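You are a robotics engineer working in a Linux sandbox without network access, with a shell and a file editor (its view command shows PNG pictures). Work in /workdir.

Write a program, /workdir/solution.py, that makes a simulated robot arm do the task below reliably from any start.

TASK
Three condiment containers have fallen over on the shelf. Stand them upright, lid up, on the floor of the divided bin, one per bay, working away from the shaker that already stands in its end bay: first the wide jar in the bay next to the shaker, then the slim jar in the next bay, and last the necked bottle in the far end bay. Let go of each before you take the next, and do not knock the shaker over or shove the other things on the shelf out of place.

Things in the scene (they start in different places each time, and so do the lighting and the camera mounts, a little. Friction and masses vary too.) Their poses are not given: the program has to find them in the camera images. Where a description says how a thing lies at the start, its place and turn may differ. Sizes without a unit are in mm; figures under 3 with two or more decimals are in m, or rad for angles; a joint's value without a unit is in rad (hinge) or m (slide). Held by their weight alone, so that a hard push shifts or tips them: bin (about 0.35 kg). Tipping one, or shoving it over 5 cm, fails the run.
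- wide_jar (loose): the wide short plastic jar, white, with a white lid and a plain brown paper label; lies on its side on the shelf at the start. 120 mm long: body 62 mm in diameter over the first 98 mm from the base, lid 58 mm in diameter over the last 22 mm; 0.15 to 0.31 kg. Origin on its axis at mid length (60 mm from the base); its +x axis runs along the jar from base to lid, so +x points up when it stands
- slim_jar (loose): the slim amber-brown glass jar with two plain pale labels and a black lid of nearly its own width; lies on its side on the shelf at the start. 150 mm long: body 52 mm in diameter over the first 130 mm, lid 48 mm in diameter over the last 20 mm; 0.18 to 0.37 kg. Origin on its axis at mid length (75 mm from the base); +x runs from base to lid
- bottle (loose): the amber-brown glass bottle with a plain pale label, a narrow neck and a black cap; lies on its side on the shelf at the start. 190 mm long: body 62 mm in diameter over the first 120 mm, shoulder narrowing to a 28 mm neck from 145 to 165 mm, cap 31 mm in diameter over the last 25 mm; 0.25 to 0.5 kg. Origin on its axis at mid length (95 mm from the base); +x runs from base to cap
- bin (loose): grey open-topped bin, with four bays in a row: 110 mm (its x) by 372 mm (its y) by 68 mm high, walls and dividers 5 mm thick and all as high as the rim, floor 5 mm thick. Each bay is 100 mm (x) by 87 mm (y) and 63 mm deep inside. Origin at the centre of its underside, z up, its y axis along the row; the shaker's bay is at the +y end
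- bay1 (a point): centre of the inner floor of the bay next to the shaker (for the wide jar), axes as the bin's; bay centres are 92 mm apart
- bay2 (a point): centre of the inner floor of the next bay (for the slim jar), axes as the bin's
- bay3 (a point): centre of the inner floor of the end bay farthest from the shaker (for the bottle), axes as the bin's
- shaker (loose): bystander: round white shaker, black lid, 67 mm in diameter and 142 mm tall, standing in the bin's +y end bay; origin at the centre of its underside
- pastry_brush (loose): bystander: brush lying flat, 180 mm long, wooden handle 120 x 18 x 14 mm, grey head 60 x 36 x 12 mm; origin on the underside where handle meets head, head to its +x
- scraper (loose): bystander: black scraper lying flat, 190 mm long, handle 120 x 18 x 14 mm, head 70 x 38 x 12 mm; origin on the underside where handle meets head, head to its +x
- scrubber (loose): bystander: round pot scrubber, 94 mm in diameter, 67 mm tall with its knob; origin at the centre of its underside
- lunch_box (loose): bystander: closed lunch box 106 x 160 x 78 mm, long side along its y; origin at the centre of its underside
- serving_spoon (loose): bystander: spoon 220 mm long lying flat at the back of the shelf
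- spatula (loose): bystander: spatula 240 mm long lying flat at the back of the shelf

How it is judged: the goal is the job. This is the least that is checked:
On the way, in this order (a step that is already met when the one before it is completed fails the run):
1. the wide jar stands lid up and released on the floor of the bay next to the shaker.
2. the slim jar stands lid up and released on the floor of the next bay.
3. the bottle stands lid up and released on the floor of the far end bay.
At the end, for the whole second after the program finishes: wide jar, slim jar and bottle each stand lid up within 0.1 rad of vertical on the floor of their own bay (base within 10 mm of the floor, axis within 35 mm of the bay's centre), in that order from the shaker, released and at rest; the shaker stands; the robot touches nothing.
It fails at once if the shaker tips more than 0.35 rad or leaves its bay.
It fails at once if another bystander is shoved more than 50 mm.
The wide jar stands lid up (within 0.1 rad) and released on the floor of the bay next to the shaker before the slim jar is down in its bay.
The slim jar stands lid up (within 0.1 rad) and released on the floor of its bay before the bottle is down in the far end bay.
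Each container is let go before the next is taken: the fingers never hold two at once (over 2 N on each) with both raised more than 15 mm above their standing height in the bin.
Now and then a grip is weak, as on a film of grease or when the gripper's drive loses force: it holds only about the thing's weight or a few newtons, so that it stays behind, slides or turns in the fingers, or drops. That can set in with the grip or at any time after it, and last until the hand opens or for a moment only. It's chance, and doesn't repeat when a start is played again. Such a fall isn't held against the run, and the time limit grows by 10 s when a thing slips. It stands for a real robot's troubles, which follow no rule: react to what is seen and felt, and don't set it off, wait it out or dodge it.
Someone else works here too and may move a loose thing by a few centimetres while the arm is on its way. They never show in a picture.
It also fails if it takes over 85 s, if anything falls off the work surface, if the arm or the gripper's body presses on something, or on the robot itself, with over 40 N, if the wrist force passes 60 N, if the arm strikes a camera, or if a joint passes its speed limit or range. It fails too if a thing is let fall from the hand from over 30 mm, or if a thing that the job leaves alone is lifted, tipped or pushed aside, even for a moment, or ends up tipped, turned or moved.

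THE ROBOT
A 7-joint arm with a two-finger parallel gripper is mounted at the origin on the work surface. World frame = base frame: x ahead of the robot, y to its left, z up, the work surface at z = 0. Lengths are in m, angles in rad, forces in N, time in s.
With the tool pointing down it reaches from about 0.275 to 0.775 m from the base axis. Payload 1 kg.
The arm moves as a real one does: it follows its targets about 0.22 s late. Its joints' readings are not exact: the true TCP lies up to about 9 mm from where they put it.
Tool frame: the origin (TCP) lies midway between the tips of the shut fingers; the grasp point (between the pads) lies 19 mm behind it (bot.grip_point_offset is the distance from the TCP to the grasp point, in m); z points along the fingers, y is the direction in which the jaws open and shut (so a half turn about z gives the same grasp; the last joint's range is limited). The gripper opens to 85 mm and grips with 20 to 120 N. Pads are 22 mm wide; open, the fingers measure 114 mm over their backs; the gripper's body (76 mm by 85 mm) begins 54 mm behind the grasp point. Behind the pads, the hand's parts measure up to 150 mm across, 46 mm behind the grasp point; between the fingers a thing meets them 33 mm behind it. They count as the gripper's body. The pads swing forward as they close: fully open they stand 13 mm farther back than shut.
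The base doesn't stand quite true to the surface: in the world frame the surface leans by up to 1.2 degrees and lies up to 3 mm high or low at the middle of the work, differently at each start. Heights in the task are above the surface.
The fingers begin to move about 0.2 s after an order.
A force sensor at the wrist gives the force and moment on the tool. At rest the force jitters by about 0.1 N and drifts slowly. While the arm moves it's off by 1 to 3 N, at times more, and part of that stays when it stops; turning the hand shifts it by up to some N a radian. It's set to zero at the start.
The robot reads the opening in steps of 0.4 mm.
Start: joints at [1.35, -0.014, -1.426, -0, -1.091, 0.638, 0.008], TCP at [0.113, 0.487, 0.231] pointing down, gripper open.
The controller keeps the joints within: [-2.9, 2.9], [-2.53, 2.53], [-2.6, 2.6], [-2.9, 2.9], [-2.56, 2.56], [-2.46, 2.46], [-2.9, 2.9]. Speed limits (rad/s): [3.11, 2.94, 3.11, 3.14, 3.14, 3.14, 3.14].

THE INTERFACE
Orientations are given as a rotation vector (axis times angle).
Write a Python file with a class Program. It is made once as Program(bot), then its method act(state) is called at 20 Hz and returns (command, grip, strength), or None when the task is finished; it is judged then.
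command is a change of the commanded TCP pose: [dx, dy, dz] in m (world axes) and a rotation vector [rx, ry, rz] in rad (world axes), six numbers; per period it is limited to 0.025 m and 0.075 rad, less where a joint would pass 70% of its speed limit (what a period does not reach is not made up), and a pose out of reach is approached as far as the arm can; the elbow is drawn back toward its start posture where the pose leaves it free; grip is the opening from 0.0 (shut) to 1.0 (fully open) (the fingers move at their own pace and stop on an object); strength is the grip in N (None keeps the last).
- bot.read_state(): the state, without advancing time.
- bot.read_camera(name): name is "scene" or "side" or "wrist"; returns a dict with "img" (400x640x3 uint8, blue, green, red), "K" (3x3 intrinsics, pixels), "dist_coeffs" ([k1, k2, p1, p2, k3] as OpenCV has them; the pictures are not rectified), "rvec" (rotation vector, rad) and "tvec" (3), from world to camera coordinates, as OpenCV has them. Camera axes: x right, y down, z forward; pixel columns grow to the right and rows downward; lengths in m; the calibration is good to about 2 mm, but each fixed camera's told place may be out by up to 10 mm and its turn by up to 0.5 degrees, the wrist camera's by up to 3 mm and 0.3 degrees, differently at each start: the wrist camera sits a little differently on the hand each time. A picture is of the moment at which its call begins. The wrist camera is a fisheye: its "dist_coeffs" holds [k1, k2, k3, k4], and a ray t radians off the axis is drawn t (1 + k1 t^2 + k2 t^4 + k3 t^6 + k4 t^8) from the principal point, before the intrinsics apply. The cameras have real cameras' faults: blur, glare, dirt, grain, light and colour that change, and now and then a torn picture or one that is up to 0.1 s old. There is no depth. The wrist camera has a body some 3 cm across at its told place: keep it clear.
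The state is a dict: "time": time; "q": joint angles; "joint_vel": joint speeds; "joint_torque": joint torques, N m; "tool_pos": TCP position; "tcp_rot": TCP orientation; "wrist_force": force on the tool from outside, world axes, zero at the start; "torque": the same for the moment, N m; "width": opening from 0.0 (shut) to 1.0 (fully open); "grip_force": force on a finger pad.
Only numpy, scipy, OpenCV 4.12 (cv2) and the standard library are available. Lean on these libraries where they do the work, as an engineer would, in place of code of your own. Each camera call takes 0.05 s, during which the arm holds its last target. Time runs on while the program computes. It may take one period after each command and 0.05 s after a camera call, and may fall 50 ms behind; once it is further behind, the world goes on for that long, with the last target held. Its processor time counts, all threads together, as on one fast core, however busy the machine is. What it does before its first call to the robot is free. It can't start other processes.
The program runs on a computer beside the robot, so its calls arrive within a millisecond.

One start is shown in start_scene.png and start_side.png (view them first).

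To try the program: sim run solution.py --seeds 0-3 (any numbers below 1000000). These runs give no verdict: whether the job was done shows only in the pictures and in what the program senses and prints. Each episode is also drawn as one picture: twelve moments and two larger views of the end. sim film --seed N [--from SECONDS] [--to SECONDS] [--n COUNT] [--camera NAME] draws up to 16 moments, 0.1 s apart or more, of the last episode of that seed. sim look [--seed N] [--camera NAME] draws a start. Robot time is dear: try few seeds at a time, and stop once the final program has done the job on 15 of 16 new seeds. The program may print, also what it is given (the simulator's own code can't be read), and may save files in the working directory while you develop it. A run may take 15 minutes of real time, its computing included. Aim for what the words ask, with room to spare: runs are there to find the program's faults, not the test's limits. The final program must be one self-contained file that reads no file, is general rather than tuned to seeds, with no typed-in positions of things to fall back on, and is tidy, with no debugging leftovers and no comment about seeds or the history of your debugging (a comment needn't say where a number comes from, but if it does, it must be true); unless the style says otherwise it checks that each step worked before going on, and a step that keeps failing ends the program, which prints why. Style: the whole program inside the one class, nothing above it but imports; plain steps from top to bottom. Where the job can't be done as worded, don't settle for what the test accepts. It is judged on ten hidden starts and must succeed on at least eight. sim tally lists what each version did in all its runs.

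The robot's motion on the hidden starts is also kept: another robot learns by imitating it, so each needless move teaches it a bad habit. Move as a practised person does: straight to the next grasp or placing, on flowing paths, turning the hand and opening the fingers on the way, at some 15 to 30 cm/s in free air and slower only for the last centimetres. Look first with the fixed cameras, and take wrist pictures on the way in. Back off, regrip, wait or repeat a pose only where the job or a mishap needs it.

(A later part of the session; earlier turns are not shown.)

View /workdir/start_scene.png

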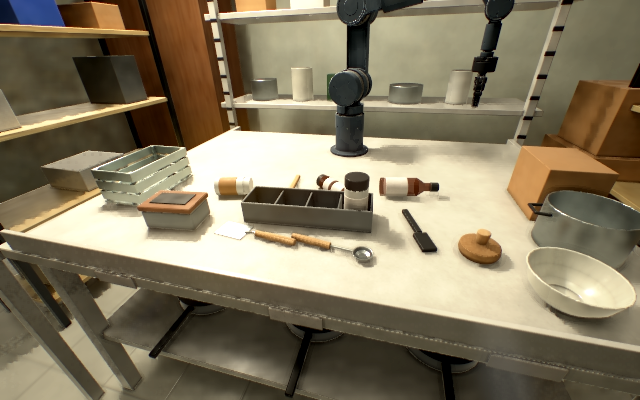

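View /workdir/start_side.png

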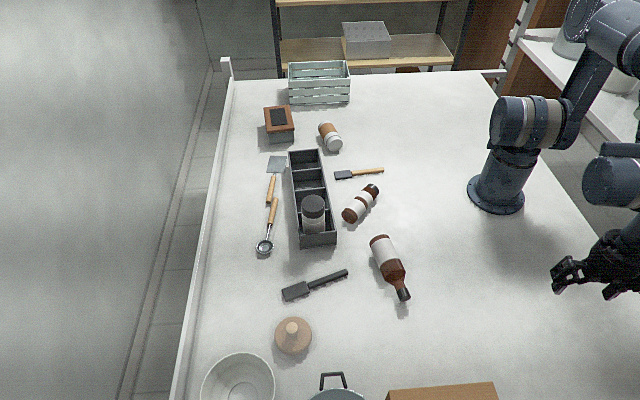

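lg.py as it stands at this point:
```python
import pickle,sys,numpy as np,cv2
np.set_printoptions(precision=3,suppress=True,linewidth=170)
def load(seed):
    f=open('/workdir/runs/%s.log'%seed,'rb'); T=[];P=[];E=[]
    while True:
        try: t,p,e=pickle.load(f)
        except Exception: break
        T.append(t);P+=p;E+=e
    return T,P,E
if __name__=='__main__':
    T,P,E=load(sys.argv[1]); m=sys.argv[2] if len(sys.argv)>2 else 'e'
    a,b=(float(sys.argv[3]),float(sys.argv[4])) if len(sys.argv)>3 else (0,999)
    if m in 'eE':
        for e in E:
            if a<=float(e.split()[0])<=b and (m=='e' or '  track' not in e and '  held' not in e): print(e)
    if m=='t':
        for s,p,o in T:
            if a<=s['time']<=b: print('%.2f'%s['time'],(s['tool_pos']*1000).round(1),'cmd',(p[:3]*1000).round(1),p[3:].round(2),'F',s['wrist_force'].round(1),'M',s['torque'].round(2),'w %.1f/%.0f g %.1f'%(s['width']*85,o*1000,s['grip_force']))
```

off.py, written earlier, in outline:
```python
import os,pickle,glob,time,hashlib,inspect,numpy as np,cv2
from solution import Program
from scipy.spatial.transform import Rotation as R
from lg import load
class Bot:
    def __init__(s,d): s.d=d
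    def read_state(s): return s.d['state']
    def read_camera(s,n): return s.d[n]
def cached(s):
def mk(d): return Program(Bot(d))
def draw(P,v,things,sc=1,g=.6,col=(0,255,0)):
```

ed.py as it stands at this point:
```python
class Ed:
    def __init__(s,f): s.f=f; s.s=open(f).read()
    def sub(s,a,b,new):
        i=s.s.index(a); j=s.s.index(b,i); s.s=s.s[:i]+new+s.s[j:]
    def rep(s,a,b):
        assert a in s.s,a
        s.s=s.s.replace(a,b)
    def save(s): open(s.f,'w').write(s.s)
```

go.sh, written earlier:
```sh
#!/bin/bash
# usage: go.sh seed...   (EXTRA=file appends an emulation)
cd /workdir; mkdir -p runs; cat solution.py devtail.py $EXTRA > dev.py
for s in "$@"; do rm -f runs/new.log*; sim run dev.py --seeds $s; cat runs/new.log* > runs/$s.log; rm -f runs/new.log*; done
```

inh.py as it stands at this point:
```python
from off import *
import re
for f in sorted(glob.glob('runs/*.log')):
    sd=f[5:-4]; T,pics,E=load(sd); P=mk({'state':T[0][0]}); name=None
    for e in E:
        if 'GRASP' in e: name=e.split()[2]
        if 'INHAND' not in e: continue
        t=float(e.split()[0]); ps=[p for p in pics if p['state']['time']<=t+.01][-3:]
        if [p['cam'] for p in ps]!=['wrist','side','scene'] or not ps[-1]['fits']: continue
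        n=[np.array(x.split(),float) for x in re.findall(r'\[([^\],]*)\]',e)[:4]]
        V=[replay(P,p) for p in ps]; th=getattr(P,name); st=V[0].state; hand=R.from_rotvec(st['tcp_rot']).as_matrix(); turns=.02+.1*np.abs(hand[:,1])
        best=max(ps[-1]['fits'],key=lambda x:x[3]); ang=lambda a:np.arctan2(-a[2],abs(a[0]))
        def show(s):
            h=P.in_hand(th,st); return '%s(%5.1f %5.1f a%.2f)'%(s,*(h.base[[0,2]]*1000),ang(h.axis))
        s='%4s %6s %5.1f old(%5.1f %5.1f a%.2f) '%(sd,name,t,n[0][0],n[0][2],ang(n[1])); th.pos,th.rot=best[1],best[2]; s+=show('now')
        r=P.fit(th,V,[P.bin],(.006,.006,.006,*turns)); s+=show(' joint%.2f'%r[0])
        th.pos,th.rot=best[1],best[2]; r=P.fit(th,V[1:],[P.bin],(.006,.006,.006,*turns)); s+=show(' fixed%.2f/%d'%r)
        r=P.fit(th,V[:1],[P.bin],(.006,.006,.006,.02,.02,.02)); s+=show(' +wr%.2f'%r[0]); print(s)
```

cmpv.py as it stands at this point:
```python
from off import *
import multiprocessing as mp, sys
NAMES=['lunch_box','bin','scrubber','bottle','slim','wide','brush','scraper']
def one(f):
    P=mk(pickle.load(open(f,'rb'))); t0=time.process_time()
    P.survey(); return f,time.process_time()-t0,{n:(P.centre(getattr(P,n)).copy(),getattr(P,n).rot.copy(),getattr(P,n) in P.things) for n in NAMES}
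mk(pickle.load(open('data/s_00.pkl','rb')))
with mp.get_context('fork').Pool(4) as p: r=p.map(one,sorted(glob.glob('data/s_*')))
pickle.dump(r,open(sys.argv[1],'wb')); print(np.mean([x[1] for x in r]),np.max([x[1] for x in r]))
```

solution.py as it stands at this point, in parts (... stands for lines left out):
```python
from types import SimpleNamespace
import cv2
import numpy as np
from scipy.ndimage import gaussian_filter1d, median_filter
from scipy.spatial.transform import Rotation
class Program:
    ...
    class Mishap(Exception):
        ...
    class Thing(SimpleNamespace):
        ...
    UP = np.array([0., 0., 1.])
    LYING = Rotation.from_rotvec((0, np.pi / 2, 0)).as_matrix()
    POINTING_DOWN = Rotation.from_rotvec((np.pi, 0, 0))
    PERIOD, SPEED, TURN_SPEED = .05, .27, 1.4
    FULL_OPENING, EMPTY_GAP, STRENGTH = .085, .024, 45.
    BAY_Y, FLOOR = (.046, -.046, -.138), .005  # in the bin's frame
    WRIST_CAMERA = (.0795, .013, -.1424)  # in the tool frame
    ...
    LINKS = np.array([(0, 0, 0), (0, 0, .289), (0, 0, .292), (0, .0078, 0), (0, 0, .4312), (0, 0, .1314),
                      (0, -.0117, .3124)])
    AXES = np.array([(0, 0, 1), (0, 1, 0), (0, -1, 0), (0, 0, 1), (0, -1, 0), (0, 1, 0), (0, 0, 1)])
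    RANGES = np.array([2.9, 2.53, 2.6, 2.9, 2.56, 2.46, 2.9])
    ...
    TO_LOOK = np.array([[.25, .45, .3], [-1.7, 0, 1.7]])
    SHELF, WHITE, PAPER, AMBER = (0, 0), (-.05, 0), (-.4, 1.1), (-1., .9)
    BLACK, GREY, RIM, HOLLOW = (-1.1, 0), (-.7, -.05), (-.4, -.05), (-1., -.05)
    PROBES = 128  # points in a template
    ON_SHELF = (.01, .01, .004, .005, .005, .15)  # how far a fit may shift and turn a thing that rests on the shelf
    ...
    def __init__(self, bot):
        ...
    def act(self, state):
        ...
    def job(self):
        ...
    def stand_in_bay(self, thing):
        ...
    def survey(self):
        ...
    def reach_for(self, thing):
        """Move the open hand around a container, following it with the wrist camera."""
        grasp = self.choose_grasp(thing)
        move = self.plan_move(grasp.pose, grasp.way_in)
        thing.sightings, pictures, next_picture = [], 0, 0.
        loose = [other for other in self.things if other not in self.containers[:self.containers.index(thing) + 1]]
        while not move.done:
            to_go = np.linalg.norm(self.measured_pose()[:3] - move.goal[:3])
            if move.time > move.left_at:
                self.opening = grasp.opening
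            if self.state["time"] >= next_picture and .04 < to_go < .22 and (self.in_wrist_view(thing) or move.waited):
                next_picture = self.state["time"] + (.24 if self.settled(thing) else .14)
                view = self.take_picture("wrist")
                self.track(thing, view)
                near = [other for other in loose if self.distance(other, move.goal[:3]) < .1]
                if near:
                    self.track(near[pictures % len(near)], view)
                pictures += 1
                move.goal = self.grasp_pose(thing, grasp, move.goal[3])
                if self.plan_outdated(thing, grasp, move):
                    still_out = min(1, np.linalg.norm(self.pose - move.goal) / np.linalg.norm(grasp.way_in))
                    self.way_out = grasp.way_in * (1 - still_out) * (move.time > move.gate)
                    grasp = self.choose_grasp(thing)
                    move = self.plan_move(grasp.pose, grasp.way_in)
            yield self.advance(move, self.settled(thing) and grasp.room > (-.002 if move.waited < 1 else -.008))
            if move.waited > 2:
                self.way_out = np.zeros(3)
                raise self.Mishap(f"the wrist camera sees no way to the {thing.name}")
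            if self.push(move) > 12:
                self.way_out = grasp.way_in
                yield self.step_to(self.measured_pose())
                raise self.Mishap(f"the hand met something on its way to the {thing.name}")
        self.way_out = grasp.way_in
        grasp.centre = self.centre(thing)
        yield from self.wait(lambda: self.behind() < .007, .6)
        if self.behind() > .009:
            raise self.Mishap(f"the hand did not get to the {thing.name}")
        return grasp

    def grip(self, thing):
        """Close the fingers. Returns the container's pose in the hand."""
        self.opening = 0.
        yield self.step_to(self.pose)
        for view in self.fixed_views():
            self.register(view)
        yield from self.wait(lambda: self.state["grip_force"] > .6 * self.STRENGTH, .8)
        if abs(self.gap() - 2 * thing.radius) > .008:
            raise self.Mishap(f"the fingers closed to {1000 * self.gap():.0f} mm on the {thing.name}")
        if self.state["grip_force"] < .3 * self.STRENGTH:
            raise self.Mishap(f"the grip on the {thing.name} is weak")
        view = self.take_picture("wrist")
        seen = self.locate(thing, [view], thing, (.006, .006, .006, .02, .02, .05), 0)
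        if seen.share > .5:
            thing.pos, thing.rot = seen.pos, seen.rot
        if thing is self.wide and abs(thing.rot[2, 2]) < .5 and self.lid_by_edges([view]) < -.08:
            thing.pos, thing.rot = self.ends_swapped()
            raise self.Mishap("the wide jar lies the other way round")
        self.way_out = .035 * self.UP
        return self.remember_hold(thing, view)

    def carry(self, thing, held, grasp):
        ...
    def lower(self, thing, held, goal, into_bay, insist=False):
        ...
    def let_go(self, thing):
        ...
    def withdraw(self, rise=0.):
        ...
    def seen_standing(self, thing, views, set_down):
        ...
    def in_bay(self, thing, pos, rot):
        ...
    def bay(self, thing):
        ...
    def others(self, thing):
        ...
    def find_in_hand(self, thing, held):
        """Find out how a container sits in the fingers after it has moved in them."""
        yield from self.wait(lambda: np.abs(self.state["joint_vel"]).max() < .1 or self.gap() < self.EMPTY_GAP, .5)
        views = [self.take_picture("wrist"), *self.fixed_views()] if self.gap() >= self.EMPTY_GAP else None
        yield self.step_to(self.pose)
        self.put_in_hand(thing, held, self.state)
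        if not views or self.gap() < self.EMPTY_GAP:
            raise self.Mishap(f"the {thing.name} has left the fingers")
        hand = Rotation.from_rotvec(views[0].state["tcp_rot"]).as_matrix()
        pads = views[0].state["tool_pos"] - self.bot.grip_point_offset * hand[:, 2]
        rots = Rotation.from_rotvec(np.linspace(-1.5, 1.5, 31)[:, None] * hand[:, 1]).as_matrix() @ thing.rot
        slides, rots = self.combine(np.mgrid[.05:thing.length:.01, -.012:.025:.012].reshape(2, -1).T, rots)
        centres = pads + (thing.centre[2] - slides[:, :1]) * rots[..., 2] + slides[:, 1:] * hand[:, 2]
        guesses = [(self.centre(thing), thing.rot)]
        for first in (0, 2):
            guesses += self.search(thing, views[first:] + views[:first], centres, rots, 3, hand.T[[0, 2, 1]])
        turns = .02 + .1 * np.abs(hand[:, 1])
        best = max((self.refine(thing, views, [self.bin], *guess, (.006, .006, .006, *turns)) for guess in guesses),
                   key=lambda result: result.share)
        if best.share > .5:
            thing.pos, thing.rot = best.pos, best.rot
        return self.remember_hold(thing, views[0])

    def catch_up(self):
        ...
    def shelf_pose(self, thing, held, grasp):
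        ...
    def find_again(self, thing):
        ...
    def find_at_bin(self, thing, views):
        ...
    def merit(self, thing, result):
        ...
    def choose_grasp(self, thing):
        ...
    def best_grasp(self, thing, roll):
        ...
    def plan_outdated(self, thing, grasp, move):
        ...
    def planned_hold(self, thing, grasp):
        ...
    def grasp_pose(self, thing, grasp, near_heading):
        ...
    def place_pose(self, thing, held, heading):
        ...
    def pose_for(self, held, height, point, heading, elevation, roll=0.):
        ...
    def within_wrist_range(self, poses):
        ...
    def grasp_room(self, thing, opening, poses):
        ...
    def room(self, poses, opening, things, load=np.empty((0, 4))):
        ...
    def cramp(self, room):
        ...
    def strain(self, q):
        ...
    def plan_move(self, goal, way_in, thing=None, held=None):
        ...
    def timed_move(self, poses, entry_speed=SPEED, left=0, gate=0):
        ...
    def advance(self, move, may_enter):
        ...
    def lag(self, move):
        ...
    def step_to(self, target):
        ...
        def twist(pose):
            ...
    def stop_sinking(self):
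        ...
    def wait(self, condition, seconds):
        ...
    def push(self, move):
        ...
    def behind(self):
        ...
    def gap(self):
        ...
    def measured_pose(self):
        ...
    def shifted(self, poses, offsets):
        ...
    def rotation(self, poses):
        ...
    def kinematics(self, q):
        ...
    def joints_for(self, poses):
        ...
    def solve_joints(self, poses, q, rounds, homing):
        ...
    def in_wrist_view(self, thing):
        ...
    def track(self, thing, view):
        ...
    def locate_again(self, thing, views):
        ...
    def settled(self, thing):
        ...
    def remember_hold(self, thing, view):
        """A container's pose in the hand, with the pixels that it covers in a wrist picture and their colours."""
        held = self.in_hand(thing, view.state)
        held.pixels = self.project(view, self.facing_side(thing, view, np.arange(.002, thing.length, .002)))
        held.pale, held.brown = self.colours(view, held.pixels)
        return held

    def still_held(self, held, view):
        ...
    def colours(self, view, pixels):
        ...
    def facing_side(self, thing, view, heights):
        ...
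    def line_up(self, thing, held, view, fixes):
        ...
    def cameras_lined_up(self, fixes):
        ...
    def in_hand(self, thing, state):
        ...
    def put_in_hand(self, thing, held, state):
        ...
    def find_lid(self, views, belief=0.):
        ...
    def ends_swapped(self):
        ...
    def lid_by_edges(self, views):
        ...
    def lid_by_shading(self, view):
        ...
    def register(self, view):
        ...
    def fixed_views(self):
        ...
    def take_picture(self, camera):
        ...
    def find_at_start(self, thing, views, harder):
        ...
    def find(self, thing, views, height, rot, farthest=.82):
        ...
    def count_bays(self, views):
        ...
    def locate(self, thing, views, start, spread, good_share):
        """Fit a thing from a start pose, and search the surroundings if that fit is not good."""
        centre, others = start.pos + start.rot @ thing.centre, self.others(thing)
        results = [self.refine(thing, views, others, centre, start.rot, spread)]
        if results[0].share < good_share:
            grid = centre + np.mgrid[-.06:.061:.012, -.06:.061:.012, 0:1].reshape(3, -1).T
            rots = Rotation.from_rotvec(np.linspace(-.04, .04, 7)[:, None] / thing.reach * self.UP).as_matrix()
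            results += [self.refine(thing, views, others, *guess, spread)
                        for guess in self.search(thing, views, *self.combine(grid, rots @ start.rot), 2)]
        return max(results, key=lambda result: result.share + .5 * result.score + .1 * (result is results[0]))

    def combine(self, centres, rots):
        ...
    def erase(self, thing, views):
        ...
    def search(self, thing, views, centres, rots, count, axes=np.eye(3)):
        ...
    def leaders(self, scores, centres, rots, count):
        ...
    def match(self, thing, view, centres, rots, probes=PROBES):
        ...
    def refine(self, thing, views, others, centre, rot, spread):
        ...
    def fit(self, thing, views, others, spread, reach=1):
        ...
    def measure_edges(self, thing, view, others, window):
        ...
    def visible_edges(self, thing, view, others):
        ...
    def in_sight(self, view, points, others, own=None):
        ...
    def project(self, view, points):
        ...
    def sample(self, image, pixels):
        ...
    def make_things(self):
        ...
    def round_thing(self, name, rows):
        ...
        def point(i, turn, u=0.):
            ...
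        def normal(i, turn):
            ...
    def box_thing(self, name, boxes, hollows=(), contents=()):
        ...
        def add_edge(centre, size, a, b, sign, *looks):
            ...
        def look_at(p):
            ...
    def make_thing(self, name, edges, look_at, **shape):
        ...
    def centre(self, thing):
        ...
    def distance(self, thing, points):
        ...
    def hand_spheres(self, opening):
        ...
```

```bash
cd /workdir && export OMP_NUM_THREADS=1 OPENBLAS_NUM_THREADS=1 && python - <<'E'
from lg import *
T,P,E=load('421')
print([(p['cam'],round(p['state']['time'],2),len(p['fits'])) for p in P if 27.5<p['state']['time']<28.6])
print([(p['cam'],round(p['state']['time'],2),len(p['fits'])) for p in P if 16.9<p['state']['time']<17.9])
E
grep -c INHAND runs/*.log | grep -v ":0"
```

```text
[('wrist', 27.63, 0), ('wrist', 27.73, 0), ('wrist', 27.88, 0), ('side', 27.93, 0), ('scene', 27.98, 0)]
[('wrist', 16.98, 0), ('wrist', 17.08, 0), ('wrist', 17.18, 0), ('side', 17.23, 0), ('scene', 17.28, 0), ('scene', 17.83, 2)]
runs/12.log:1
runs/13.log:3
runs/14.log:3
runs/15.log:2
runs/16.log:1
runs/17.log:3
runs/21.log:1
runs/23.log:1
runs/24.log:1
runs/402.log:2
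runs/421.log:4
runs/5.log:1
```

```bash
cd /workdir && export OMP_NUM_THREADS=1 OPENBLAS_NUM_THREADS=1 && cat > inh.py <<'E'
from off import *
from types import SimpleNamespace as NS
import re
for f in sorted(glob.glob('runs/*.log')):
    sd=f[5:-4]; T,pics,E=load(sd); P=mk({'state':T[0][0]}); name=None
    for e in E:
        if 'GRASP' in e: name=e.split()[2]
        if 'INHAND' not in e: continue
        t=float(e.split()[0]); ps=[p for p in pics if p['state']['time']<=t+.01][-3:]
        if [p['cam'] for p in ps]!=['wrist','side','scene']: print(sd,[p['cam'] for p in ps]); continue
        n=[np.array(x.split(),float) for x in re.findall(r'\[([^\],]*)\]',e)[:4]]
        vars(P).pop('take_picture',None)
        V=[replay(P,p) for p in ps]; th=getattr(P,name); st=V[0].state; hand=R.from_rotvec(st['tcp_rot']).as_matrix(); turns=.02+.1*np.abs(hand[:,1])
        P.take_picture=lambda c:V[['wrist','side','scene'].index(c)]; P.state=dict(st,joint_vel=np.zeros(7)); P.pose=P.measured_pose()
        try:
            for _ in P.find_in_hand(th,NS(base=n[0]/1000,axis=n[1])): pass
        except P.Mishap: continue
        best=th.pos,th.rot; ang=lambda a:np.arctan2(-a[2],abs(a[0]))
        def show(s):
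            h=P.in_hand(th,st); return '%s(%5.1f %5.1f a%.2f)'%(s,*(h.base[[0,2]]*1000),ang(h.axis))
        s='%4s %6s %5.1f old(%5.1f %5.1f a%.2f) '%(sd,name,t,n[0][0],n[0][2],ang(n[1])); s+=show('now')
        r=P.fit(th,V,[P.bin],(.006,.006,.006,*turns)); s+=show(' joint%.2f'%r[0])
        th.pos,th.rot=best; r=P.fit(th,V[1:],[P.bin],(.006,.006,.006,*turns)); s+=show(' fixed%.2f/%d'%r)
        r=P.fit(th,V[:1],[P.bin],(.006,.006,.006,.02,.02,.02)); s+=show(' +wr%.2f'%r[0]); print(s)
E
python inh.py
```

```text
  12 bottle  22.5 old( 86.1  22.8 a0.45) now( 85.7  22.7 a0.45) joint0.59( 85.7  23.2 a0.44) fixed0.63/213( 84.4  24.0 a0.43) +wr0.79( 86.1  22.7 a0.43)
  13   wide   6.5 old( 69.4  33.4 a0.65) now( 69.4  33.4 a0.65) joint0.23( 65.9  39.5 a0.71) fixed0.25/142( 69.5  34.4 a0.66) +wr0.19( 72.1  35.0 a0.66)
  13   wide  14.4 old( 69.6  30.7 a0.66) now( 61.2  44.8 a0.84) joint0.73( 61.6  45.6 a0.82) fixed0.79/131( 57.7  49.2 a0.87) +wr0.82( 60.5  44.5 a0.85)
  13 bottle  37.8 old( 88.5  30.8 a0.54) now( 88.5  30.8 a0.54) joint0.18( 85.3  30.5 a0.50) fixed0.15/111( 87.6  30.6 a0.54) +wr0.29( 84.1  30.6 a0.54)
  14   wide   8.6 old( 69.3  32.5 a0.66) now( 69.3  32.5 a0.66) joint0.30( 72.8  34.0 a0.63) fixed0.34/155( 69.3  36.7 a0.70) +wr0.25( 71.3  34.4 a0.70)
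  14   slim  26.2 old( 85.7  34.1 a0.55) now( 85.7  34.1 a0.55) joint0.33( 80.8  38.1 a0.62) fixed0.24/219( 82.4  37.6 a0.61) +wr0.53( 81.1  37.7 a0.61)
  14 bottle  33.6 old( 87.4  21.3 a0.45) now(101.8  22.1 a0.40) joint0.64(101.3  22.8 a0.41) fixed0.66/216(100.0  27.6 a0.46) +wr0.68( 99.6  23.0 a0.46)
  15 bottle  27.7 old( 91.1  40.7 a0.56) now( 91.3  40.8 a0.56) joint0.54( 91.0  41.2 a0.57) fixed0.51/234( 88.0  40.9 a0.58) +wr0.66( 89.1  33.7 a0.56)
  15 bottle  30.0 old( 91.3  40.8 a0.57) now( 91.0  40.7 a0.56) joint0.59( 90.5  41.1 a0.57) fixed0.53/232( 90.3  40.7 a0.58) +wr0.89( 90.7  41.1 a0.57)
  16 bottle  27.0 old( 89.7  36.0 a0.55) now( 88.4  38.6 a0.56) joint0.74( 88.1  38.0 a0.57) fixed0.67/153( 90.4  38.7 a0.58) +wr0.80( 87.9  38.4 a0.57)
  17   wide   7.7 old( 66.5  30.4 a0.66) now( 67.6  29.1 a0.64) joint0.67( 67.6  29.2 a0.64) fixed0.60/150( 65.8  29.1 a0.64) +wr0.76( 67.7  29.1 a0.64)
  17   slim  16.3 old( 86.4  35.1 a0.54) now( 88.3  32.6 a0.48) joint0.46( 88.5  32.5 a0.47) fixed0.86/148( 84.5  35.8 a0.55) +wr0.59( 87.1  33.6 a0.55)
  17 bottle  25.5 old( 89.7  34.6 a0.55) now( 89.0  34.7 a0.57) joint0.54( 89.7  36.2 a0.54) fixed0.68/219( 86.2  41.2 a0.57) +wr0.73( 89.0  34.7 a0.57)
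  23   slim  34.0 old( 85.8  32.8 a0.55) now( 85.2  33.1 a0.58) joint0.71( 85.1  33.0 a0.58) fixed0.74/221( 82.4  32.7 a0.57) +wr0.89( 85.2  33.0 a0.57)
  24   slim  23.7 old( 85.5  34.0 a0.54) now( 87.4  36.5 a0.49) joint0.53( 87.0  34.1 a0.50) fixed0.79/226( 86.5  34.3 a0.55) +wr0.52( 85.4  39.0 a0.53)
 402   wide   5.1 old( 68.1  32.0 a0.66) now( 60.3  41.9 a0.68) joint0.57( 60.1  41.6 a0.69) fixed0.60/151( 64.3  42.4 a0.68) +wr0.76( 60.1  41.8 a0.68)
 402   slim  21.0 old(-78.3  30.6 a0.55) now(-76.9  33.2 a0.56) joint0.80(-76.9  32.8 a0.56) fixed0.81/190(-78.4  30.8 a0.56) +wr0.76(-77.0  33.1 a0.56)
 421   slim  17.4 old( 85.4  35.9 a0.56) now( 83.5  35.6 a0.57) joint0.65( 83.6  35.7 a0.57) fixed0.76/221( 86.1  38.7 a0.61) +wr0.79( 82.7  36.4 a0.60)
 421 bottle  28.1 old( 90.7  34.9 a0.55) now( 92.0  27.0 a0.45) joint0.48( 91.6  27.4 a0.47) fixed0.65/230( 89.8  35.7 a0.58) +wr0.59( 88.4  27.8 a0.57)
 421 bottle  37.6 old( 85.4  42.2 a0.60) now( 85.8  41.1 a0.61) joint0.59( 85.6  40.6 a0.62) fixed0.66/222( 87.2  42.3 a0.63) +wr0.76( 85.3  40.8 a0.62)
 421 bottle  39.9 old( 85.8  41.1 a0.61) now( 86.6  31.6 a0.51) joint0.48( 87.0  32.3 a0.49) fixed0.69/227( 85.7  41.0 a0.61) +wr0.64( 83.8  32.6 a0.59)
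   5   slim  12.8 old(-78.9  42.4 a0.65) now(-86.5  49.7 a0.63) joint0.76(-86.5  49.5 a0.63) fixed0.80/197(-85.0  51.2 a0.64) +wr0.80(-86.6  49.3 a0.63)
```

```bash
cd /workdir && export OMP_NUM_THREADS=1 OPENBLAS_NUM_THREADS=1 && python - <<'E'
from ed import Ed
e=Ed('solution.py')
e.rep("""        turns = .02 + .1 * np.abs(hand[:, 1])
        best = max((self.refine(thing, views, [self.bin], *guess, (.006, .006, .006, *turns)) for guess in guesses),
                   key=lambda result: result.share)
        if best.share > .5:
            thing.pos, thing.rot = best.pos, best.rot
""","""        spread = np.r_[.006, .006, .006, .02 + .1 * np.abs(hand[:, 1])]
        best = max((self.refine(thing, views, [self.bin], *guess, spread) for guess in guesses), key=lambda r: r.share)
        if best.share > .5:
            thing.pos, thing.rot = best.pos, best.rot
            self.fit(thing, views[1:], [self.bin], spread)  # the fixed cameras see its tilt best
            self.fit(thing, views[:1], [self.bin], np.minimum(spread, .02))  # and the wrist camera its place
""")
e.rep('''with the pixels that it covers in a wrist picture and their colours."""
        held = self.in_hand(thing, view.state)
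        held.pixels = self.project(view, self.facing_side(thing, view, np.arange(.002, thing.length, .002)))
''','''with the pixels that it covers in a wrist picture and their colours.

        Seen from the side of the base, the top is left out, since a window may shine through the glass there."""
        held = self.in_hand(thing, view.state)
        top = .098 if held.axis[0] < 0 else thing.length
        held.pixels = self.project(view, self.facing_side(thing, view, np.arange(.002, top, .002)))
''')
e.save()
E
awk 'length>120{print FILENAME": "FNR}' solution.py; python inh.py | cut -c1-64; python slipx.py
```

```text
  12 bottle  22.5 old( 86.1  22.8 a0.45) now( 86.1  22.7 a0.43) 
  13   wide   6.5 old( 69.4  33.4 a0.65) now( 69.4  33.4 a0.65) 
  13   wide  14.4 old( 69.6  30.7 a0.66) now( 60.5  44.5 a0.85) 
  13 bottle  37.8 old( 88.5  30.8 a0.54) now( 88.5  30.8 a0.54) 
  14   wide   8.6 old( 69.3  32.5 a0.66) now( 69.3  32.5 a0.66) 
  14   slim  26.2 old( 85.7  34.1 a0.55) now( 85.7  34.1 a0.55) 
  14 bottle  33.6 old( 87.4  21.3 a0.45) now( 99.6  23.0 a0.46) 
  15 bottle  27.7 old( 91.1  40.7 a0.56) now( 89.1  33.7 a0.56) 
  15 bottle  30.0 old( 91.3  40.8 a0.57) now( 90.7  41.1 a0.57) 
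  16 bottle  27.0 old( 89.7  36.0 a0.55) now( 87.9  38.4 a0.57) 
  17   wide   7.7 old( 66.5  30.4 a0.66) now( 67.7  29.1 a0.64) 
  17   slim  16.3 old( 86.4  35.1 a0.54) now( 87.1  33.6 a0.55) 
  17 bottle  25.5 old( 89.7  34.6 a0.55) now( 89.0  34.7 a0.57) 
  23   slim  34.0 old( 85.8  32.8 a0.55) now( 85.2  33.0 a0.57) 
  24   slim  23.7 old( 85.5  34.0 a0.54) now( 85.4  39.0 a0.53) 
 402   wide   5.1 old( 68.1  32.0 a0.66) now( 60.1  41.8 a0.68) 
 402   slim  21.0 old(-78.3  30.6 a0.55) now(-77.0  33.1 a0.56) 
 421   slim  17.4 old( 85.4  35.9 a0.56) now( 82.7  36.4 a0.60) 
 421 bottle  28.1 old( 90.7  34.9 a0.55) now( 88.4  27.8 a0.57) 
 421 bottle  37.6 old( 85.4  42.2 a0.60) now( 85.3  40.8 a0.62) 
 421 bottle  39.9 old( 85.8  41.1 a0.61) now( 83.8  32.6 a0.59) 
   5   slim  12.8 old(-78.9  42.4 a0.65) now(-86.6  49.3 a0.63) 
644 606
quiet: share [0.527 0.593 0.808] d [ 0.814  4.498  7.247 11.188] ang [0.005 0.012 0.026]
11 bottle 26.88 b>p 20 p>b 9 share 0.76 (0.77) d 0.1 ang 0.001 g 49
13 wide 5.82 b>p 36 p>b 13 share 0.84 (0.88) d 9.4 ang 0.009 g 0
13 wide 5.92 b>p 121 p>b 23 share 0.87 (0.88) d 24.0 ang 0.013 g 0
13 wide 6.32 b>p 182 p>b 40 share 0.15 (0.88) d 2.8 ang 0.001 g 0
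13 wide 6.57 b>p 179 p>b 27 share 0.19 (0.88) d 4.4 ang 0.001 g 9
13 wide 13.71 b>p 58 p>b 0 share 0.65 (0.93) d 17.1 ang 0.025 g 51
13 wide 13.81 b>p 61 p>b 0 share 0.75 (0.93) d 17.9 ang 0.029 g 51
13 wide 14.21 b>p 55 p>b 0 share 0.74 (0.93) d 17.9 ang 0.028 g 51
13 wide 15.66 b>p 30 p>b 0 share 0.74 (0.93) d 17.0 ang 0.028 g 51
13 slim 23.21 b>p 45 p>b 9 share 0.32 (0.92) d 4.4 ang 0.001 g 0
13 slim 23.31 b>p 42 p>b 12 share 0.34 (0.92) d 4.6 ang 0.003 g 0
13 slim 23.51 b>p 65 p>b 25 share 0.39 (0.92) d 10.0 ang 0.001 g 0
13 bottle 37.09 b>p 54 p>b 29 share 0.72 (0.69) d 15.8 ang 0.010 g 0
13 bottle 37.19 b>p 65 p>b 27 share 0.40 (0.69) d 12.8 ang 0.014 g 0
13 bottle 37.59 b>p 53 p>b 36 share 0.27 (0.69) d 4.0 ang 0.000 g 0
13 bottle 37.84 b>p 44 p>b 39 share 0.33 (0.69) d 6.2 ang 0.005 g 0
14 wide 8.36 b>p 232 p>b 0 share 0.32 (0.86) d 3.3 ang 0.002 g 0
14 wide 8.91 b>p 165 p>b 31 share 0.22 (0.86) d 4.1 ang 0.000 g 0
14 slim 26.04 b>p 38 p>b 35 share 0.51 (0.94) d 3.0 ang 0.005 g 0
14 slim 26.52 b>p 32 p>b 51 share 0.35 (0.94) d 1.3 ang 0.005 g 0
14 bottle 33.37 b>p 50 p>b 33 share 0.68 (0.82) d 12.6 ang 0.002 g 52
14 bottle 34.82 b>p 56 p>b 17 share 0.64 (0.82) d 12.4 ang 0.000 g 52
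14a wide 8.81 b>p 56 p>b 16 share 0.39 (0.88) d 5.5 ang 0.001 g 0
2 wide 7.58 b>p 98 p>b 33 share 0.85 (0.86) d 1.0 ang 0.006 g 49
2 bottle 24.57 b>p 28 p>b 0 share 0.68 (0.66) d 0.2 ang 0.001 g 49
2 bottle 24.88 b>p 42 p>b 0 share 0.75 (0.66) d 0.5 ang 0.002 g 49
2 bottle 25.18 b>p 32 p>b 0 share 0.78 (0.66) d 1.0 ang 0.004 g 49
205 bottle 27.74 b>p 16 p>b 11 share 0.71 (0.87) d 9.8 ang 0.019 g 50
207 wide 11.91 b>p 19 p>b 9 share 0.88 (0.90) d 8.6 ang 0.020 g 50
21 slim 20.27 b>p 0 p>b 29 share 0.69 (0.84) d 0.5 ang 0.005 g 47
402 wide 4.86 b>p 31 p>b 2 share 0.78 (0.88) d 12.1 ang 0.010 g 0
402 slim 29.01 b>p 2 p>b 27 share 0.80 (0.77) d 2.2 ang 0.020 g 47
6 wide 7.70 b>p 31 p>b 0 share 0.88 (0.85) d 3.9 ang 0.010 g 53
6 wide 8.00 b>p 32 p>b 0 share 0.91 (0.85) d 4.0 ang 0.006 g 53
6 wide 8.30 b>p 26 p>b 0 share 0.87 (0.85) d 4.6 ang 0.002 g 53
6 wide 8.60 b>p 35 p>b 0 share 0.86 (0.85) d 3.8 ang 0.005 g 53
6 wide 9.70 b>p 24 p>b 1 share 0.84 (0.85) d 3.5 ang 0.003 g 53
9 slim 18.79 b>p 31 p>b 0 share 0.81 (0.93) d 1.4 ang 0.003 g 47
```

```bash
cd /workdir && cp solution.py v14.py && md5sum solution.py && diff v12.py solution.py | grep '^>' | cut -c3-; sim run solution.py --seeds 500-503 | grep -v drawn
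```

```text
1ab6875404060d4d7a8a9e3a83a6d37d  solution.py
    jaws stands it up with the hand still above the bin. A hand pose is (x, y, z, heading, roll, lean); without roll
    the jaws are level. Things are found by matching models of their shapes to the pictures; a container's model has
    its origin on the base and z toward the lid. Steps are generators that yield one command per period.
    POINTING_DOWN = Rotation.from_rotvec((np.pi, 0, 0))
        loose = [other for other in self.things if other not in self.containers[:self.containers.index(thing) + 1]]
                near = [other for other in loose if self.distance(other, move.goal[:3]) < .1]
            yield self.advance(move, self.settled(thing) and grasp.room > (-.002 if move.waited < 1 else -.008))
                near = not doubts and np.linalg.norm(to_go[:2]) < .2 and abs(to_go[5]) < .8
            yield self.step_to(self.shifted(self.pose, -.001 * self.UP))
        out = self.shifted(self.pose, 1.2 * self.way_out)
        up = self.shifted(out, rise * self.UP)
        move = self.timed_move(np.r_[np.linspace(self.pose, out, 12), np.linspace(out, up, 12)])
        spread = np.r_[.006, .006, .006, .02 + .1 * np.abs(hand[:, 1])]
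        best = max((self.refine(thing, views, [self.bin], *guess, spread) for guess in guesses), key=lambda r: r.share)
            self.fit(thing, views[1:], [self.bin], spread)  # the fixed cameras see its tilt best
            self.fit(thing, views[:1], [self.bin], np.minimum(spread, .02))  # and the wrist camera its place
        """If the controller has dropped part of a move, go on from where the hand is."""
        lying, standing = (thing.radius, np.pi * grasp.flipped, grasp.roll), (thing.length / 2, np.pi / 2, 0.)
        poses = np.array([self.pose_for(held, thing.length / 2, shelf + height * self.UP, grasp.pose[3], *angles)
                          for height, *angles in (lying, standing)])
        cost = np.abs(poses[:, 5] - self.pose[5]) + self.cramp(self.room(poses, self.gap(), self.others(thing)))
        """A grasp with level jaws or, if that is cramped, with the hand rolled about a lying container."""
        grasp = self.best_grasp(thing, 0.)
        for roll in (.2, -.2):
            if grasp.room < .01 and abs(thing.rot[2, 2]) < .1:
                grasp = min(grasp, self.best_grasp(thing, roll), key=lambda g: g.cost)
        if grasp.room < -.02:
            raise self.Mishap(f"there is no room to grip the {thing.name}")
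        return grasp

    def best_grasp(self, thing, roll):
        grasps = [SimpleNamespace(slant=slant, roll=roll, flipped=flipped, height=height, standing=standing, azimuth=a)
                  for a in azimuths for flipped in (False, True)
        places = np.array([[self.place_pose(thing, self.planned_hold(thing, g), row - np.pi * g.flipped - swing)
        q_place = self.joints_for(places.reshape(-1, 6)).reshape(len(grasps), -1, 7)
        cost += place_cost.min(1) + abs(roll)
        best = cost.argmin()
        grasp.pose, grasp.cost, grasp.room = picks[best], cost[best], room[best]
        grasp.opening = openings[int(narrow[best])]
    def planned_hold(self, thing, grasp):
        """The container's base and axis in the tool frame if a grasp goes as planned.

        A finger that touches the shelf jams as it closes, so a thin container or a rolled hand means less depth."""
        headroom = thing.radius - (thing.radius + .013) * abs(grasp.roll)
        depth = self.bot.grip_point_offset - max(0, .029 - headroom) / np.cos(grasp.slant)
        return SimpleNamespace(axis=axis, base=-depth * self.UP - grasp.height * axis)
        axis, held = thing.rot[:, 2], self.planned_hold(thing, grasp)
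                             elevation % (2 * np.pi) - np.pi / 2, grasp.roll)
    def pose_for(self, held, height, point, heading, elevation, roll=0.):
        pose = np.r_[point, heading, roll, angle - elevation]
        ahead = self.rotation(poses)[..., 2]
        way_in = np.array([self.shifted(poses, -back * ahead) for back in (0, .03, .06)])
        return self.room(way_in, opening, self.others(thing)).min(0)
        out, above = self.shifted(self.pose, self.way_out), self.shifted(goal, way_in)
        cost += self.strain(self.joints_for(probes[:, 1::3].reshape(-1, 6))).reshape(len(arcs), -1).max(1)
        durations = np.maximum(lengths / speed, np.linalg.norm(steps[:, 3:], axis=1) / self.TURN_SPEED) + 1e-6
        return SimpleNamespace(clock=clock, path=path, goal=poses[-1], offset=np.zeros(6), time=0., done=False,
        most = elapsed * np.repeat([.08, .5], 3)
        return self.step_to(self.shifted(self.pose, max(0, self.measured_pose()[2] + .0005 - self.pose[2]) * self.UP))
        heading, roll, lean = (Rotation.from_rotvec(self.state["tcp_rot"]) * self.POINTING_DOWN.inv()).as_euler("ZXY")
        return np.r_[self.state["tool_pos"], heading, roll, lean]

    def shifted(self, poses, offsets):
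        return poses + offsets @ np.eye(3, 6)
        turns = Rotation.from_euler("ZXY", poses[..., 3:].reshape(-1, 3)) * self.POINTING_DOWN
        return turns.as_matrix().reshape(*poses.shape[:-1], 3, 3)
        """A container's pose in the hand, with the pixels that it covers in a wrist picture and their colours.

        Seen from the side of the base, the top is left out, since a window may shine through the glass there."""
        top = .098 if held.axis[0] < 0 else thing.length
        held.pixels = self.project(view, self.facing_side(thing, view, np.arange(.002, top, .002)))
seed 500: ran (36.93 s, 2.43 s of it while the program computed)
  peaks (forces smoothed over 0.04 s; joint_speed as a share of its limit): {'wrist_N': 19.45, 'joint_speed': 0.51}; upsets: ['wide_jar was moved 22 mm at 3.1 s']
  printed:
    At 5.9 s: the wrist camera sees no way to the wide jar.
    All three stand in their bays.
seed 501: ran (32.4 s, 0.9 s of it while the program computed)
  peaks (forces smoothed over 0.04 s; joint_speed as a share of its limit): {'wrist_N': 16.3, 'joint_speed': 0.51}
  printed:
    All three stand in their bays.
seed 502: ran (31.28 s, 0.73 s of it while the program computed)
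  peaks (forces smoothed over 0.04 s; joint_speed as a share of its limit): {'wrist_N': 17.86, 'joint_speed': 0.51}; upsets: ['wide_jar was moved 20 mm at 3.6 s']
  printed:
    All three stand in their bays.
seed 503: ran (30.48 s, 0.63 s of it while the program computed)
  peaks (forces smoothed over 0.04 s; joint_speed as a share of its limit): {'wrist_N': 20.75, 'joint_speed': 0.5}
  printed:
    All three stand in their bays.
4 run
```

View /workdir/pics/film_131_500.png

```bash
cd /workdir && ls pics | grep _500; sim film --seed 500 --from 1.5 --to 10.5 --n 16 --camera wrist
```

```text
The path /workdir/pics/film_131_500.png does not exist. Please provide a valid path.
```

```text
film_134_500.png
picture: /workdir/pics/part_13_500.png
```

View /workdir/pics/part_13_500.png

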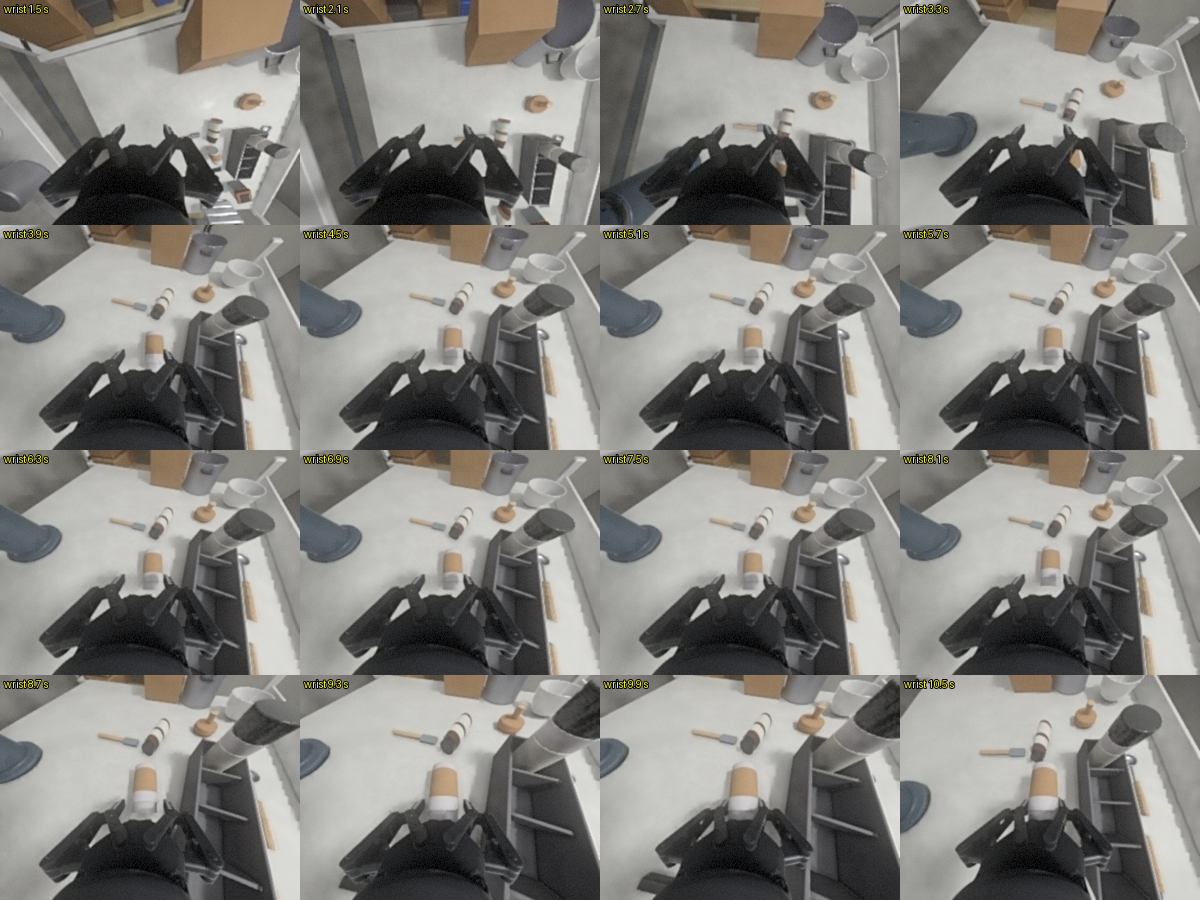

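```bash
cd /workdir && ./go.sh 500; python lg.py 500 e 0 10 | cut -c1-190
```

```text
seed 500: ran (37.7 s, 1.85 s of it while the program computed)
  peaks (forces smoothed over 0.04 s; joint_speed as a share of its limit): {'wrist_N': 19.27, 'joint_speed': 0.51}; upsets: ['wide_jar was moved 22 mm at 2.8 s']
  printed:
    At 5.5 s: the wrist camera sees no way to the wide jar.
    At 21.5 s: the slim jar slipped.
    All three stand in their bays.
seed 500 drawn, picture: /workdir/pics/film_135_500.png
1 run
0.00 GRASP wide jar B 0.65 0.086 open 0.085 room 0.03 [ 0.479  0.041  0.015  1.89   0.    -0.65 ] place -1.592 cpu 0.048
0.00 MOVE [ 0.479  0.041  0.015  1.89   0.    -0.65 ] T 3.75 gate 2.631 top 0.231 cpu 0.032
3.35   track wide jar n 3 share 0.391 score 0.832 [466.5  86.1  29.5] [ 0.621 -0.784  0.   ] -> [455.9 111.6  30.3] ms 56
3.50   track wide jar n 2 share 0.243 score 0.861 [507.6  96.4  29.6] [-0.616 -0.788  0.   ] -> [455.9 111.6  30.3] ms 44
3.65   track wide jar n 3 share 0.258 score 0.978 [515.   84.2  28.6] [-0.666 -0.746  0.   ] -> [455.9 111.6  30.3] ms 60
3.80   track wide jar n 2 share 0.235 score 1.025 [495.7  95.1  26.5] [-0.063 -0.998  0.   ] -> [455.9 111.6  30.3] ms 44
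3.95   track wide jar n 2 share 0.238 score 1.026 [492.3  93.8  28.1] [ 0.016 -1.     0.   ] -> [455.9 111.6  30.3] ms 40
4.10   track wide jar n 3 share 0.296 score 1.064 [489.3  95.7  24.3] [ 0.084 -0.996  0.   ] -> [455.9 111.6  30.3] ms 56
4.25   track wide jar n 3 share 0.291 score 1.078 [490.6  93.8  27.5] [ 0.075 -0.997  0.   ] -> [455.9 111.6  30.3] ms 48
4.40   track wide jar n 2 share 0.244 score 1.034 [492.8  93.9  28.5] [ 0.026 -1.     0.   ] -> [455.9 111.6  30.3] ms 28
4.55   track wide jar n 3 share 0.322 score 1.112 [489.8  93.7  27. ] [ 0.07  -0.998  0.   ] -> [455.9 111.6  30.3] ms 56
4.70   track wide jar n 2 share 0.286 score 1.078 [492.1  93.4  28.4] [ 0.033 -0.999 -0.   ] -> [455.9 111.6  30.3] ms 32
4.85   track wide jar n 2 share 0.262 score 1.054 [495.4  94.4  27.1] [-0.009 -1.     0.   ] -> [455.9 111.6  30.3] ms 48
5.00   track wide jar n 2 share 0.28 score 1.08 [492.3  93.3  28.6] [ 0.034 -0.999  0.   ] -> [455.9 111.6  30.3] ms 40
5.15   track wide jar n 3 share 0.224 score 1.02 [494.1  91.1  30.7] [-0.022 -1.    -0.   ] -> [455.9 111.6  30.3] ms 36
5.30   track wide jar n 2 share 0.279 score 1.067 [491.8  94.4  27.8] [ 0.037 -0.999  0.   ] -> [455.9 111.6  30.3] ms 40
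5.45 OPEN [ 0.489  0.005  0.075  1.891 -0.    -0.651] [ 0.489  0.005  0.075  1.89   0.    -0.65 ]
5.50   track again lunch box [ 6.885e+02 -3.747e+02 -4.000e-01] [ 687.9 -372.1    5.8]
5.50   track again slim jar [474.6 325.7  25.1] [474.7 326.1  24.2]
5.50   track again bottle [ 478.2 -362.2   30.9] [ 472.2 -360.4   31.7]
5.50 NOTUP wide jar off [-200.4   25.4   24.3] [ 0.314 -0.949  0.   ] shift [ 0.  1.  1. -8. -0. -1.]
5.50 NOTUP wide jar off [-200.4   25.4   24.3] [ 0.314 -0.949  0.   ] shift [ 0.  1.  1. -8. -0. -1.]
5.50 FOUND wide jar [0.474 0.089 0.03 ] [ 0.322 -0.947 -0.   ] [(1.5, 0.78), (1.35, 0.59), (1.3, 0.6), (1.29, 0.57), (1.29, 0.54), (1.21, 0.65)]
5.50 GRASP wide jar B 0.65 0.086 open 0.085 room 0.011 [ 0.498  0.019  0.015  1.899  0.    -0.65 ] place -1.596 cpu 0.024
5.50 MOVE [ 0.498  0.019  0.015  1.899  0.    -0.65 ] T 1.55 gate 0.403 top 0.077 cpu 0.032
5.50   track wide jar n 1 share 0.876 score 1.573 [484.   93.1  25.9] [ 0.297 -0.955  0.001] -> [484.   93.1  25.9] ms 8
5.50 GRASP wide jar B 0.45 0.086 open 0.078 room 0.01 [ 0.507  0.019  0.009  1.872  0.    -0.449] place -2.196 cpu 0.024
5.50 MOVE [ 0.507  0.019  0.009  1.872  0.    -0.449] T 1.55 gate 0.406 top 0.08 cpu 0.02
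7.05   track wide jar n 1 share 0.884 score 1.587 [484.2  93.2  25.8] [ 0.294 -0.956  0.003] -> [484.2  93.2  25.8] ms 8
7.05   track bin n 1 share 0.661 score 0.982 [666.4  25.7  -4.1] [ 0.02   1.    -0.005] -> [666.4  25.7  -4.1] ms 8
7.20   track wide jar n 1 share 0.838 score 1.542 [484.1  93.2  25.2] [ 0.296 -0.955  0.004] -> [484.2  93.2  25.8] ms 12
7.45   track wide jar n 1 share 0.661 score 1.448 [484.   93.5  22.9] [ 0.302 -0.953  0.005] -> [484.1  93.2  25.2] ms 12
7.70   track wide jar n 1 share 0.723 score 1.561 [484.7  92.8  25. ] [ 0.297 -0.955  0.006] -> [484.7  92.8  25. ] ms 8
8.60 CLOSE
8.95 GRIPPED 0.06 47.03 [77.6 -0.  18.2] [-0.897  0.    -0.442]
8.95 MOVE [ 0.666  0.095  0.083 -2.196  0.     1.113] T 5.45 gate 3.741 top 0.199 cpu 0.04
9.40   held 0
9.70   held 0
10.00   held 0
```

```bash
cd /workdir && export OMP_NUM_THREADS=1 OPENBLAS_NUM_THREADS=1 && python lg.py 500 e 19.5 25 | cut -c1-170; python lg.py 500 t 21.2 21.8 | cut -c1-170; cat > tr500.py <<'E'
from off import *
from types import SimpleNamespace as NS
import multiprocessing as mp
def loc(P,thing,views,start,spread,mode):
    centre,others=start.pos+start.rot@thing.centre,P.others(thing)
    res=[P.refine(thing,views,others,centre,start.rot,spread)]
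    if res[0].share<.6:
        grid=centre+np.mgrid[-.06:.061:.012,-.06:.061:.012,0:1].reshape(3,-1).T
        rots=R.from_rotvec(np.linspace(-.04,.04,7)[:,None]/thing.reach*P.UP).as_matrix()
        g=P.search(thing,views,*P.combine(grid,rots@start.rot),2)
        if mode&1: g.append((g[0][0],start.rot))
        res+=[P.refine(thing,views,others,*x,spread) for x in g]
        if mode&2:
            b=max(res[1:],key=lambda r:r.score)
            if b.share<.6: res.append(P.refine(thing,views,others,b.pos+b.rot@thing.centre,b.rot,np.array(spread)*(1,1,1,1,1,2)))
    return max(res,key=lambda r:r.share+.5*r.score+.1*(r is res[0]))
def one(sd):
    T,pics,E=load(sd); P=mk({'state':T[0][0]}); rng=np.random.default_rng(1); out=[]
    tc=[float(e.split()[0]) for e in E if 'CLOSE' in e][0]
    W=[p for p in pics if p['cam']=='wrist' and p['state']['time']<tc and any(f[0]=='wide jar' and f[3]>.6 for f in p['fits'])][:3]
    for p in W:
        v=replay(P,p); t=P.wide; f=max([f for f in p['fits'] if f[0]=='wide jar'],key=lambda f:f[3]); c=f[1]+f[2]@t.centre
        for k in range(4):
            a=rng.uniform(0,7); d=rng.uniform(.02,.045); rot=R.from_rotvec((0,0,rng.normal(0,.03 if k<2 else .25))).as_matrix()@f[2]
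            st=NS(rot=rot,pos=c+(d*np.cos(a),d*np.sin(a),rng.normal(0,.003))-rot@t.centre); row=[k<2]
            for m in range(4):
                r=loc(P,t,[v],st,(.01,.01,.008,.01,.01,.1),m); ok=np.linalg.norm(r.pos-f[1])<.008 and r.rot[:,2]@f[2][:,2]>.995; acc=r.share>=.4 and r.score>=.9
                row+=[ok and acc,acc and not ok]
            out.append(row)
    return out
mk(pickle.load(open('data/s_00.pkl','rb')))
with mp.get_context('fork').Pool(4) as p: r=np.array(sum(p.map(one,[f[5:-4] for f in sorted(glob.glob('runs/*.log'))]),[]))
print(len(r),'shift only',r[r[:,0],1:].mean(0),'turned too',r[~r[:,0],1:].mean(0))
T,pics,E=load('500'); P=mk({'state':T[0][0]})
for p in [p for p in pics if p['cam']=='wrist' and p['state']['time']<4.6]:
    v=replay(P,p); print('%.2f'%v.time,[round(loc(P,P.wide,[v],P.wide,(.01,.01,.008,.01,.01,.1),m).share,2) for m in range(4)])
E
python tr500.py
```

```text
19.60   track slim jar n 1 share 0.89 score 1.743 [489.2 322.4  13.9] [-0.171 -0.985 -0.003] -> [489.3 323.1  11.7] ms 8
19.60   track brush n 1 share 0.811 score 1.455 [346.8 217.5  -8.5] [-0.01  1.    0.  ] -> [347.9 216.9  -6.7] ms 8
19.85   track slim jar n 1 share 0.934 score 1.777 [489.  321.9  15.8] [-0.169 -0.986 -0.002] -> [489.2 322.4  13.9] ms 12
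19.85   track brush n 1 share 0.812 score 1.317 [345.7 217.7 -10.4] [-0.016  1.     0.001] -> [346.8 217.5  -8.5] ms 8
20.70 CLOSE
21.15 GRIPPED 0.05 46.555 [86. -0. 39.] [-0.856 -0.    -0.516]
21.15 MOVE [ 0.664 -0.005  0.096 -1.596  0.     1.028] T 4.75 gate 3.054 top 0.194 cpu 0.04
21.90 INHAND [86. -0. 39.] [-0.856 -0.    -0.516] -> [84.6  0.  39.8] [-0.86 -0.   -0.51] [0.85, 0.86, 0.85, 0.31]
21.90 MOVE [ 0.664 -0.008  0.095 -1.596  0.     1.035] T 4.6 gate 2.89 top 0.203 cpu 0.036
22.35   held 0
22.65   held 0
22.95   held 0
23.25   held 1
23.55   held 0
23.85   held 0
24.15   held line scene [0.68, 0.9] miss [-1.5  0.1  0. ] [ 0.    -0.005  0.002] bin [665.5  29.3  -3.7] 0.028 ms 28
24.35   held line side [0.71, 0.83] miss [ 1.8 -3.4  1.9] [ 0.013 -0.012  0.01 ] bin [664.2  29.2  -5.2] 0.021 ms 32
24.55   held line scene [0.69, 0.74] miss [ 0.5 -1.3 -0.5] [ 0.001 -0.006  0.002] bin [664.2  29.2  -5.4] 0.026 ms 28
24.75   held line side [0.7, 0.75] miss [ 0.3 -1.7  4.2] [ 0.003 -0.014  0.004] bin [663.7  29.2  -6.6] 0.019 ms 28
24.95   held 0
21.25 [474.1 232.3   1.8] cmd [473.4 231.7   2.6] [ 1.4   0.   -0.55] F [-1.   0.3  5.1] M [-0.12  0.08  0.08] w 49.8/0 g 46.0
21.30 [474.  232.3   1.8] cmd [473.4 231.7   5.3] [ 1.4   0.   -0.55] F [-1.   0.4  5. ] M [-0.13  0.08  0.1 ] w 49.8/0 g 46.0
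21.35 [474.1 232.3   1.8] cmd [473.4 231.6  10. ] [ 1.4   0.   -0.55] F [-0.5  0.3  3.7] M [-0.25  0.03  0.06] w 49.8/0 g 46.3
21.40 [474.  232.3   1.7] cmd [473.2 231.3  16.6] [ 1.39  0.   -0.55] F [-0.5  0.8 -0.4] M [-0.49  0.04  0.04] w 50.2/0 g 18.8
21.45 [474.  232.4   1.7] cmd [473.2 231.3  16.6] [ 1.39  0.   -0.55] F [-0.4  0.8 -0.5] M [-0.47  0.04  0.04] w 50.5/0 g 12.4
21.50 [474.  232.5   2.6] cmd [473.2 231.3  16.6] [ 1.39  0.   -0.55] F [-0.1  1.1 -0.8] M [-0.46 -0.04 -0.02] w 50.5/0 g 11.6
21.55 [473.1 232.4   4.7] cmd [473.2 231.3  16.6] [ 1.39  0.   -0.55] F [-0.1  1.2 -2.7] M [-0.75  0.05  0.  ] w 49.4/0 g 52.4
21.60 [472.3 232.    7.3] cmd [473.2 231.3  16.6] [ 1.39  0.   -0.55] F [-0.2  0.4 -2.2] M [-0.73  0.11  0.03] w 49.4/0 g 52.4
21.65 [472.3 231.9  10.1] cmd [473.2 231.3  16.6] [ 1.39  0.   -0.55] F [ 0.7  1.1 -1.6] M [-0.72  0.08  0.01] w 49.4/0 g 52.4
21.70 [472.5 231.9  12.3] cmd [473.2 231.3  16.6] [ 1.39  0.   -0.55] F [ 0.3  0.4 -1.8] M [-0.71  0.07  0.04] w 49.4/0 g 52.4
308 shift only [0.799 0.026 0.89  0.039 0.864 0.013 0.87  0.026] turned too [0.812 0.032 0.864 0.045 0.864 0.013 0.89  0.019]
3.35 [np.float64(0.51), np.float64(0.3), np.float64(0.39), np.float64(0.46)]
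3.50 [np.float64(0.46), np.float64(0.2), np.float64(0.2), np.float64(0.23)]
3.65 [np.float64(0.32), np.float64(0.31), np.float64(0.28), np.float64(0.63)]
3.80 [np.float64(0.29), np.float64(0.39), np.float64(0.25), np.float64(0.41)]
3.95 [np.float64(0.22), np.float64(0.37), np.float64(0.31), np.float64(0.35)]
4.10 [np.float64(0.26), np.float64(0.84), np.float64(0.62), np.float64(0.84)]
4.25 [np.float64(0.31), np.float64(0.86), np.float64(0.86), np.float64(0.86)]
4.40 [np.float64(0.28), np.float64(0.88), np.float64(0.29), np.float64(0.4)]
4.55 [np.float64(0.36), np.float64(0.89), np.float64(0.88), np.float64(0.88)]
```

```bash
cd /workdir && python - <<'E'
from ed import Ed
e=Ed('solution.py')
e.rep("""            results += [self.refine(thing, views, others, *guess, spread)
                        for guess in self.search(thing, views, *self.combine(grid, rots @ start.rot), 2)]
""","""            guesses = self.search(thing, views, *self.combine(grid, rots @ start.rot), 2)
            guesses.append((guesses[0][0], start.rot))  # a short thing's looks say more of its place than of its turn
            results += [self.refine(thing, views, others, *guess, spread) for guess in guesses]
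""")
e.save()
E
awk 'length>120{print FILENAME": "FNR}' solution.py; cp solution.py v15.py; md5sum solution.py; sim run solution.py --seeds 600-603 | grep -v drawn
```

```text
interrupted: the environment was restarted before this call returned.
```

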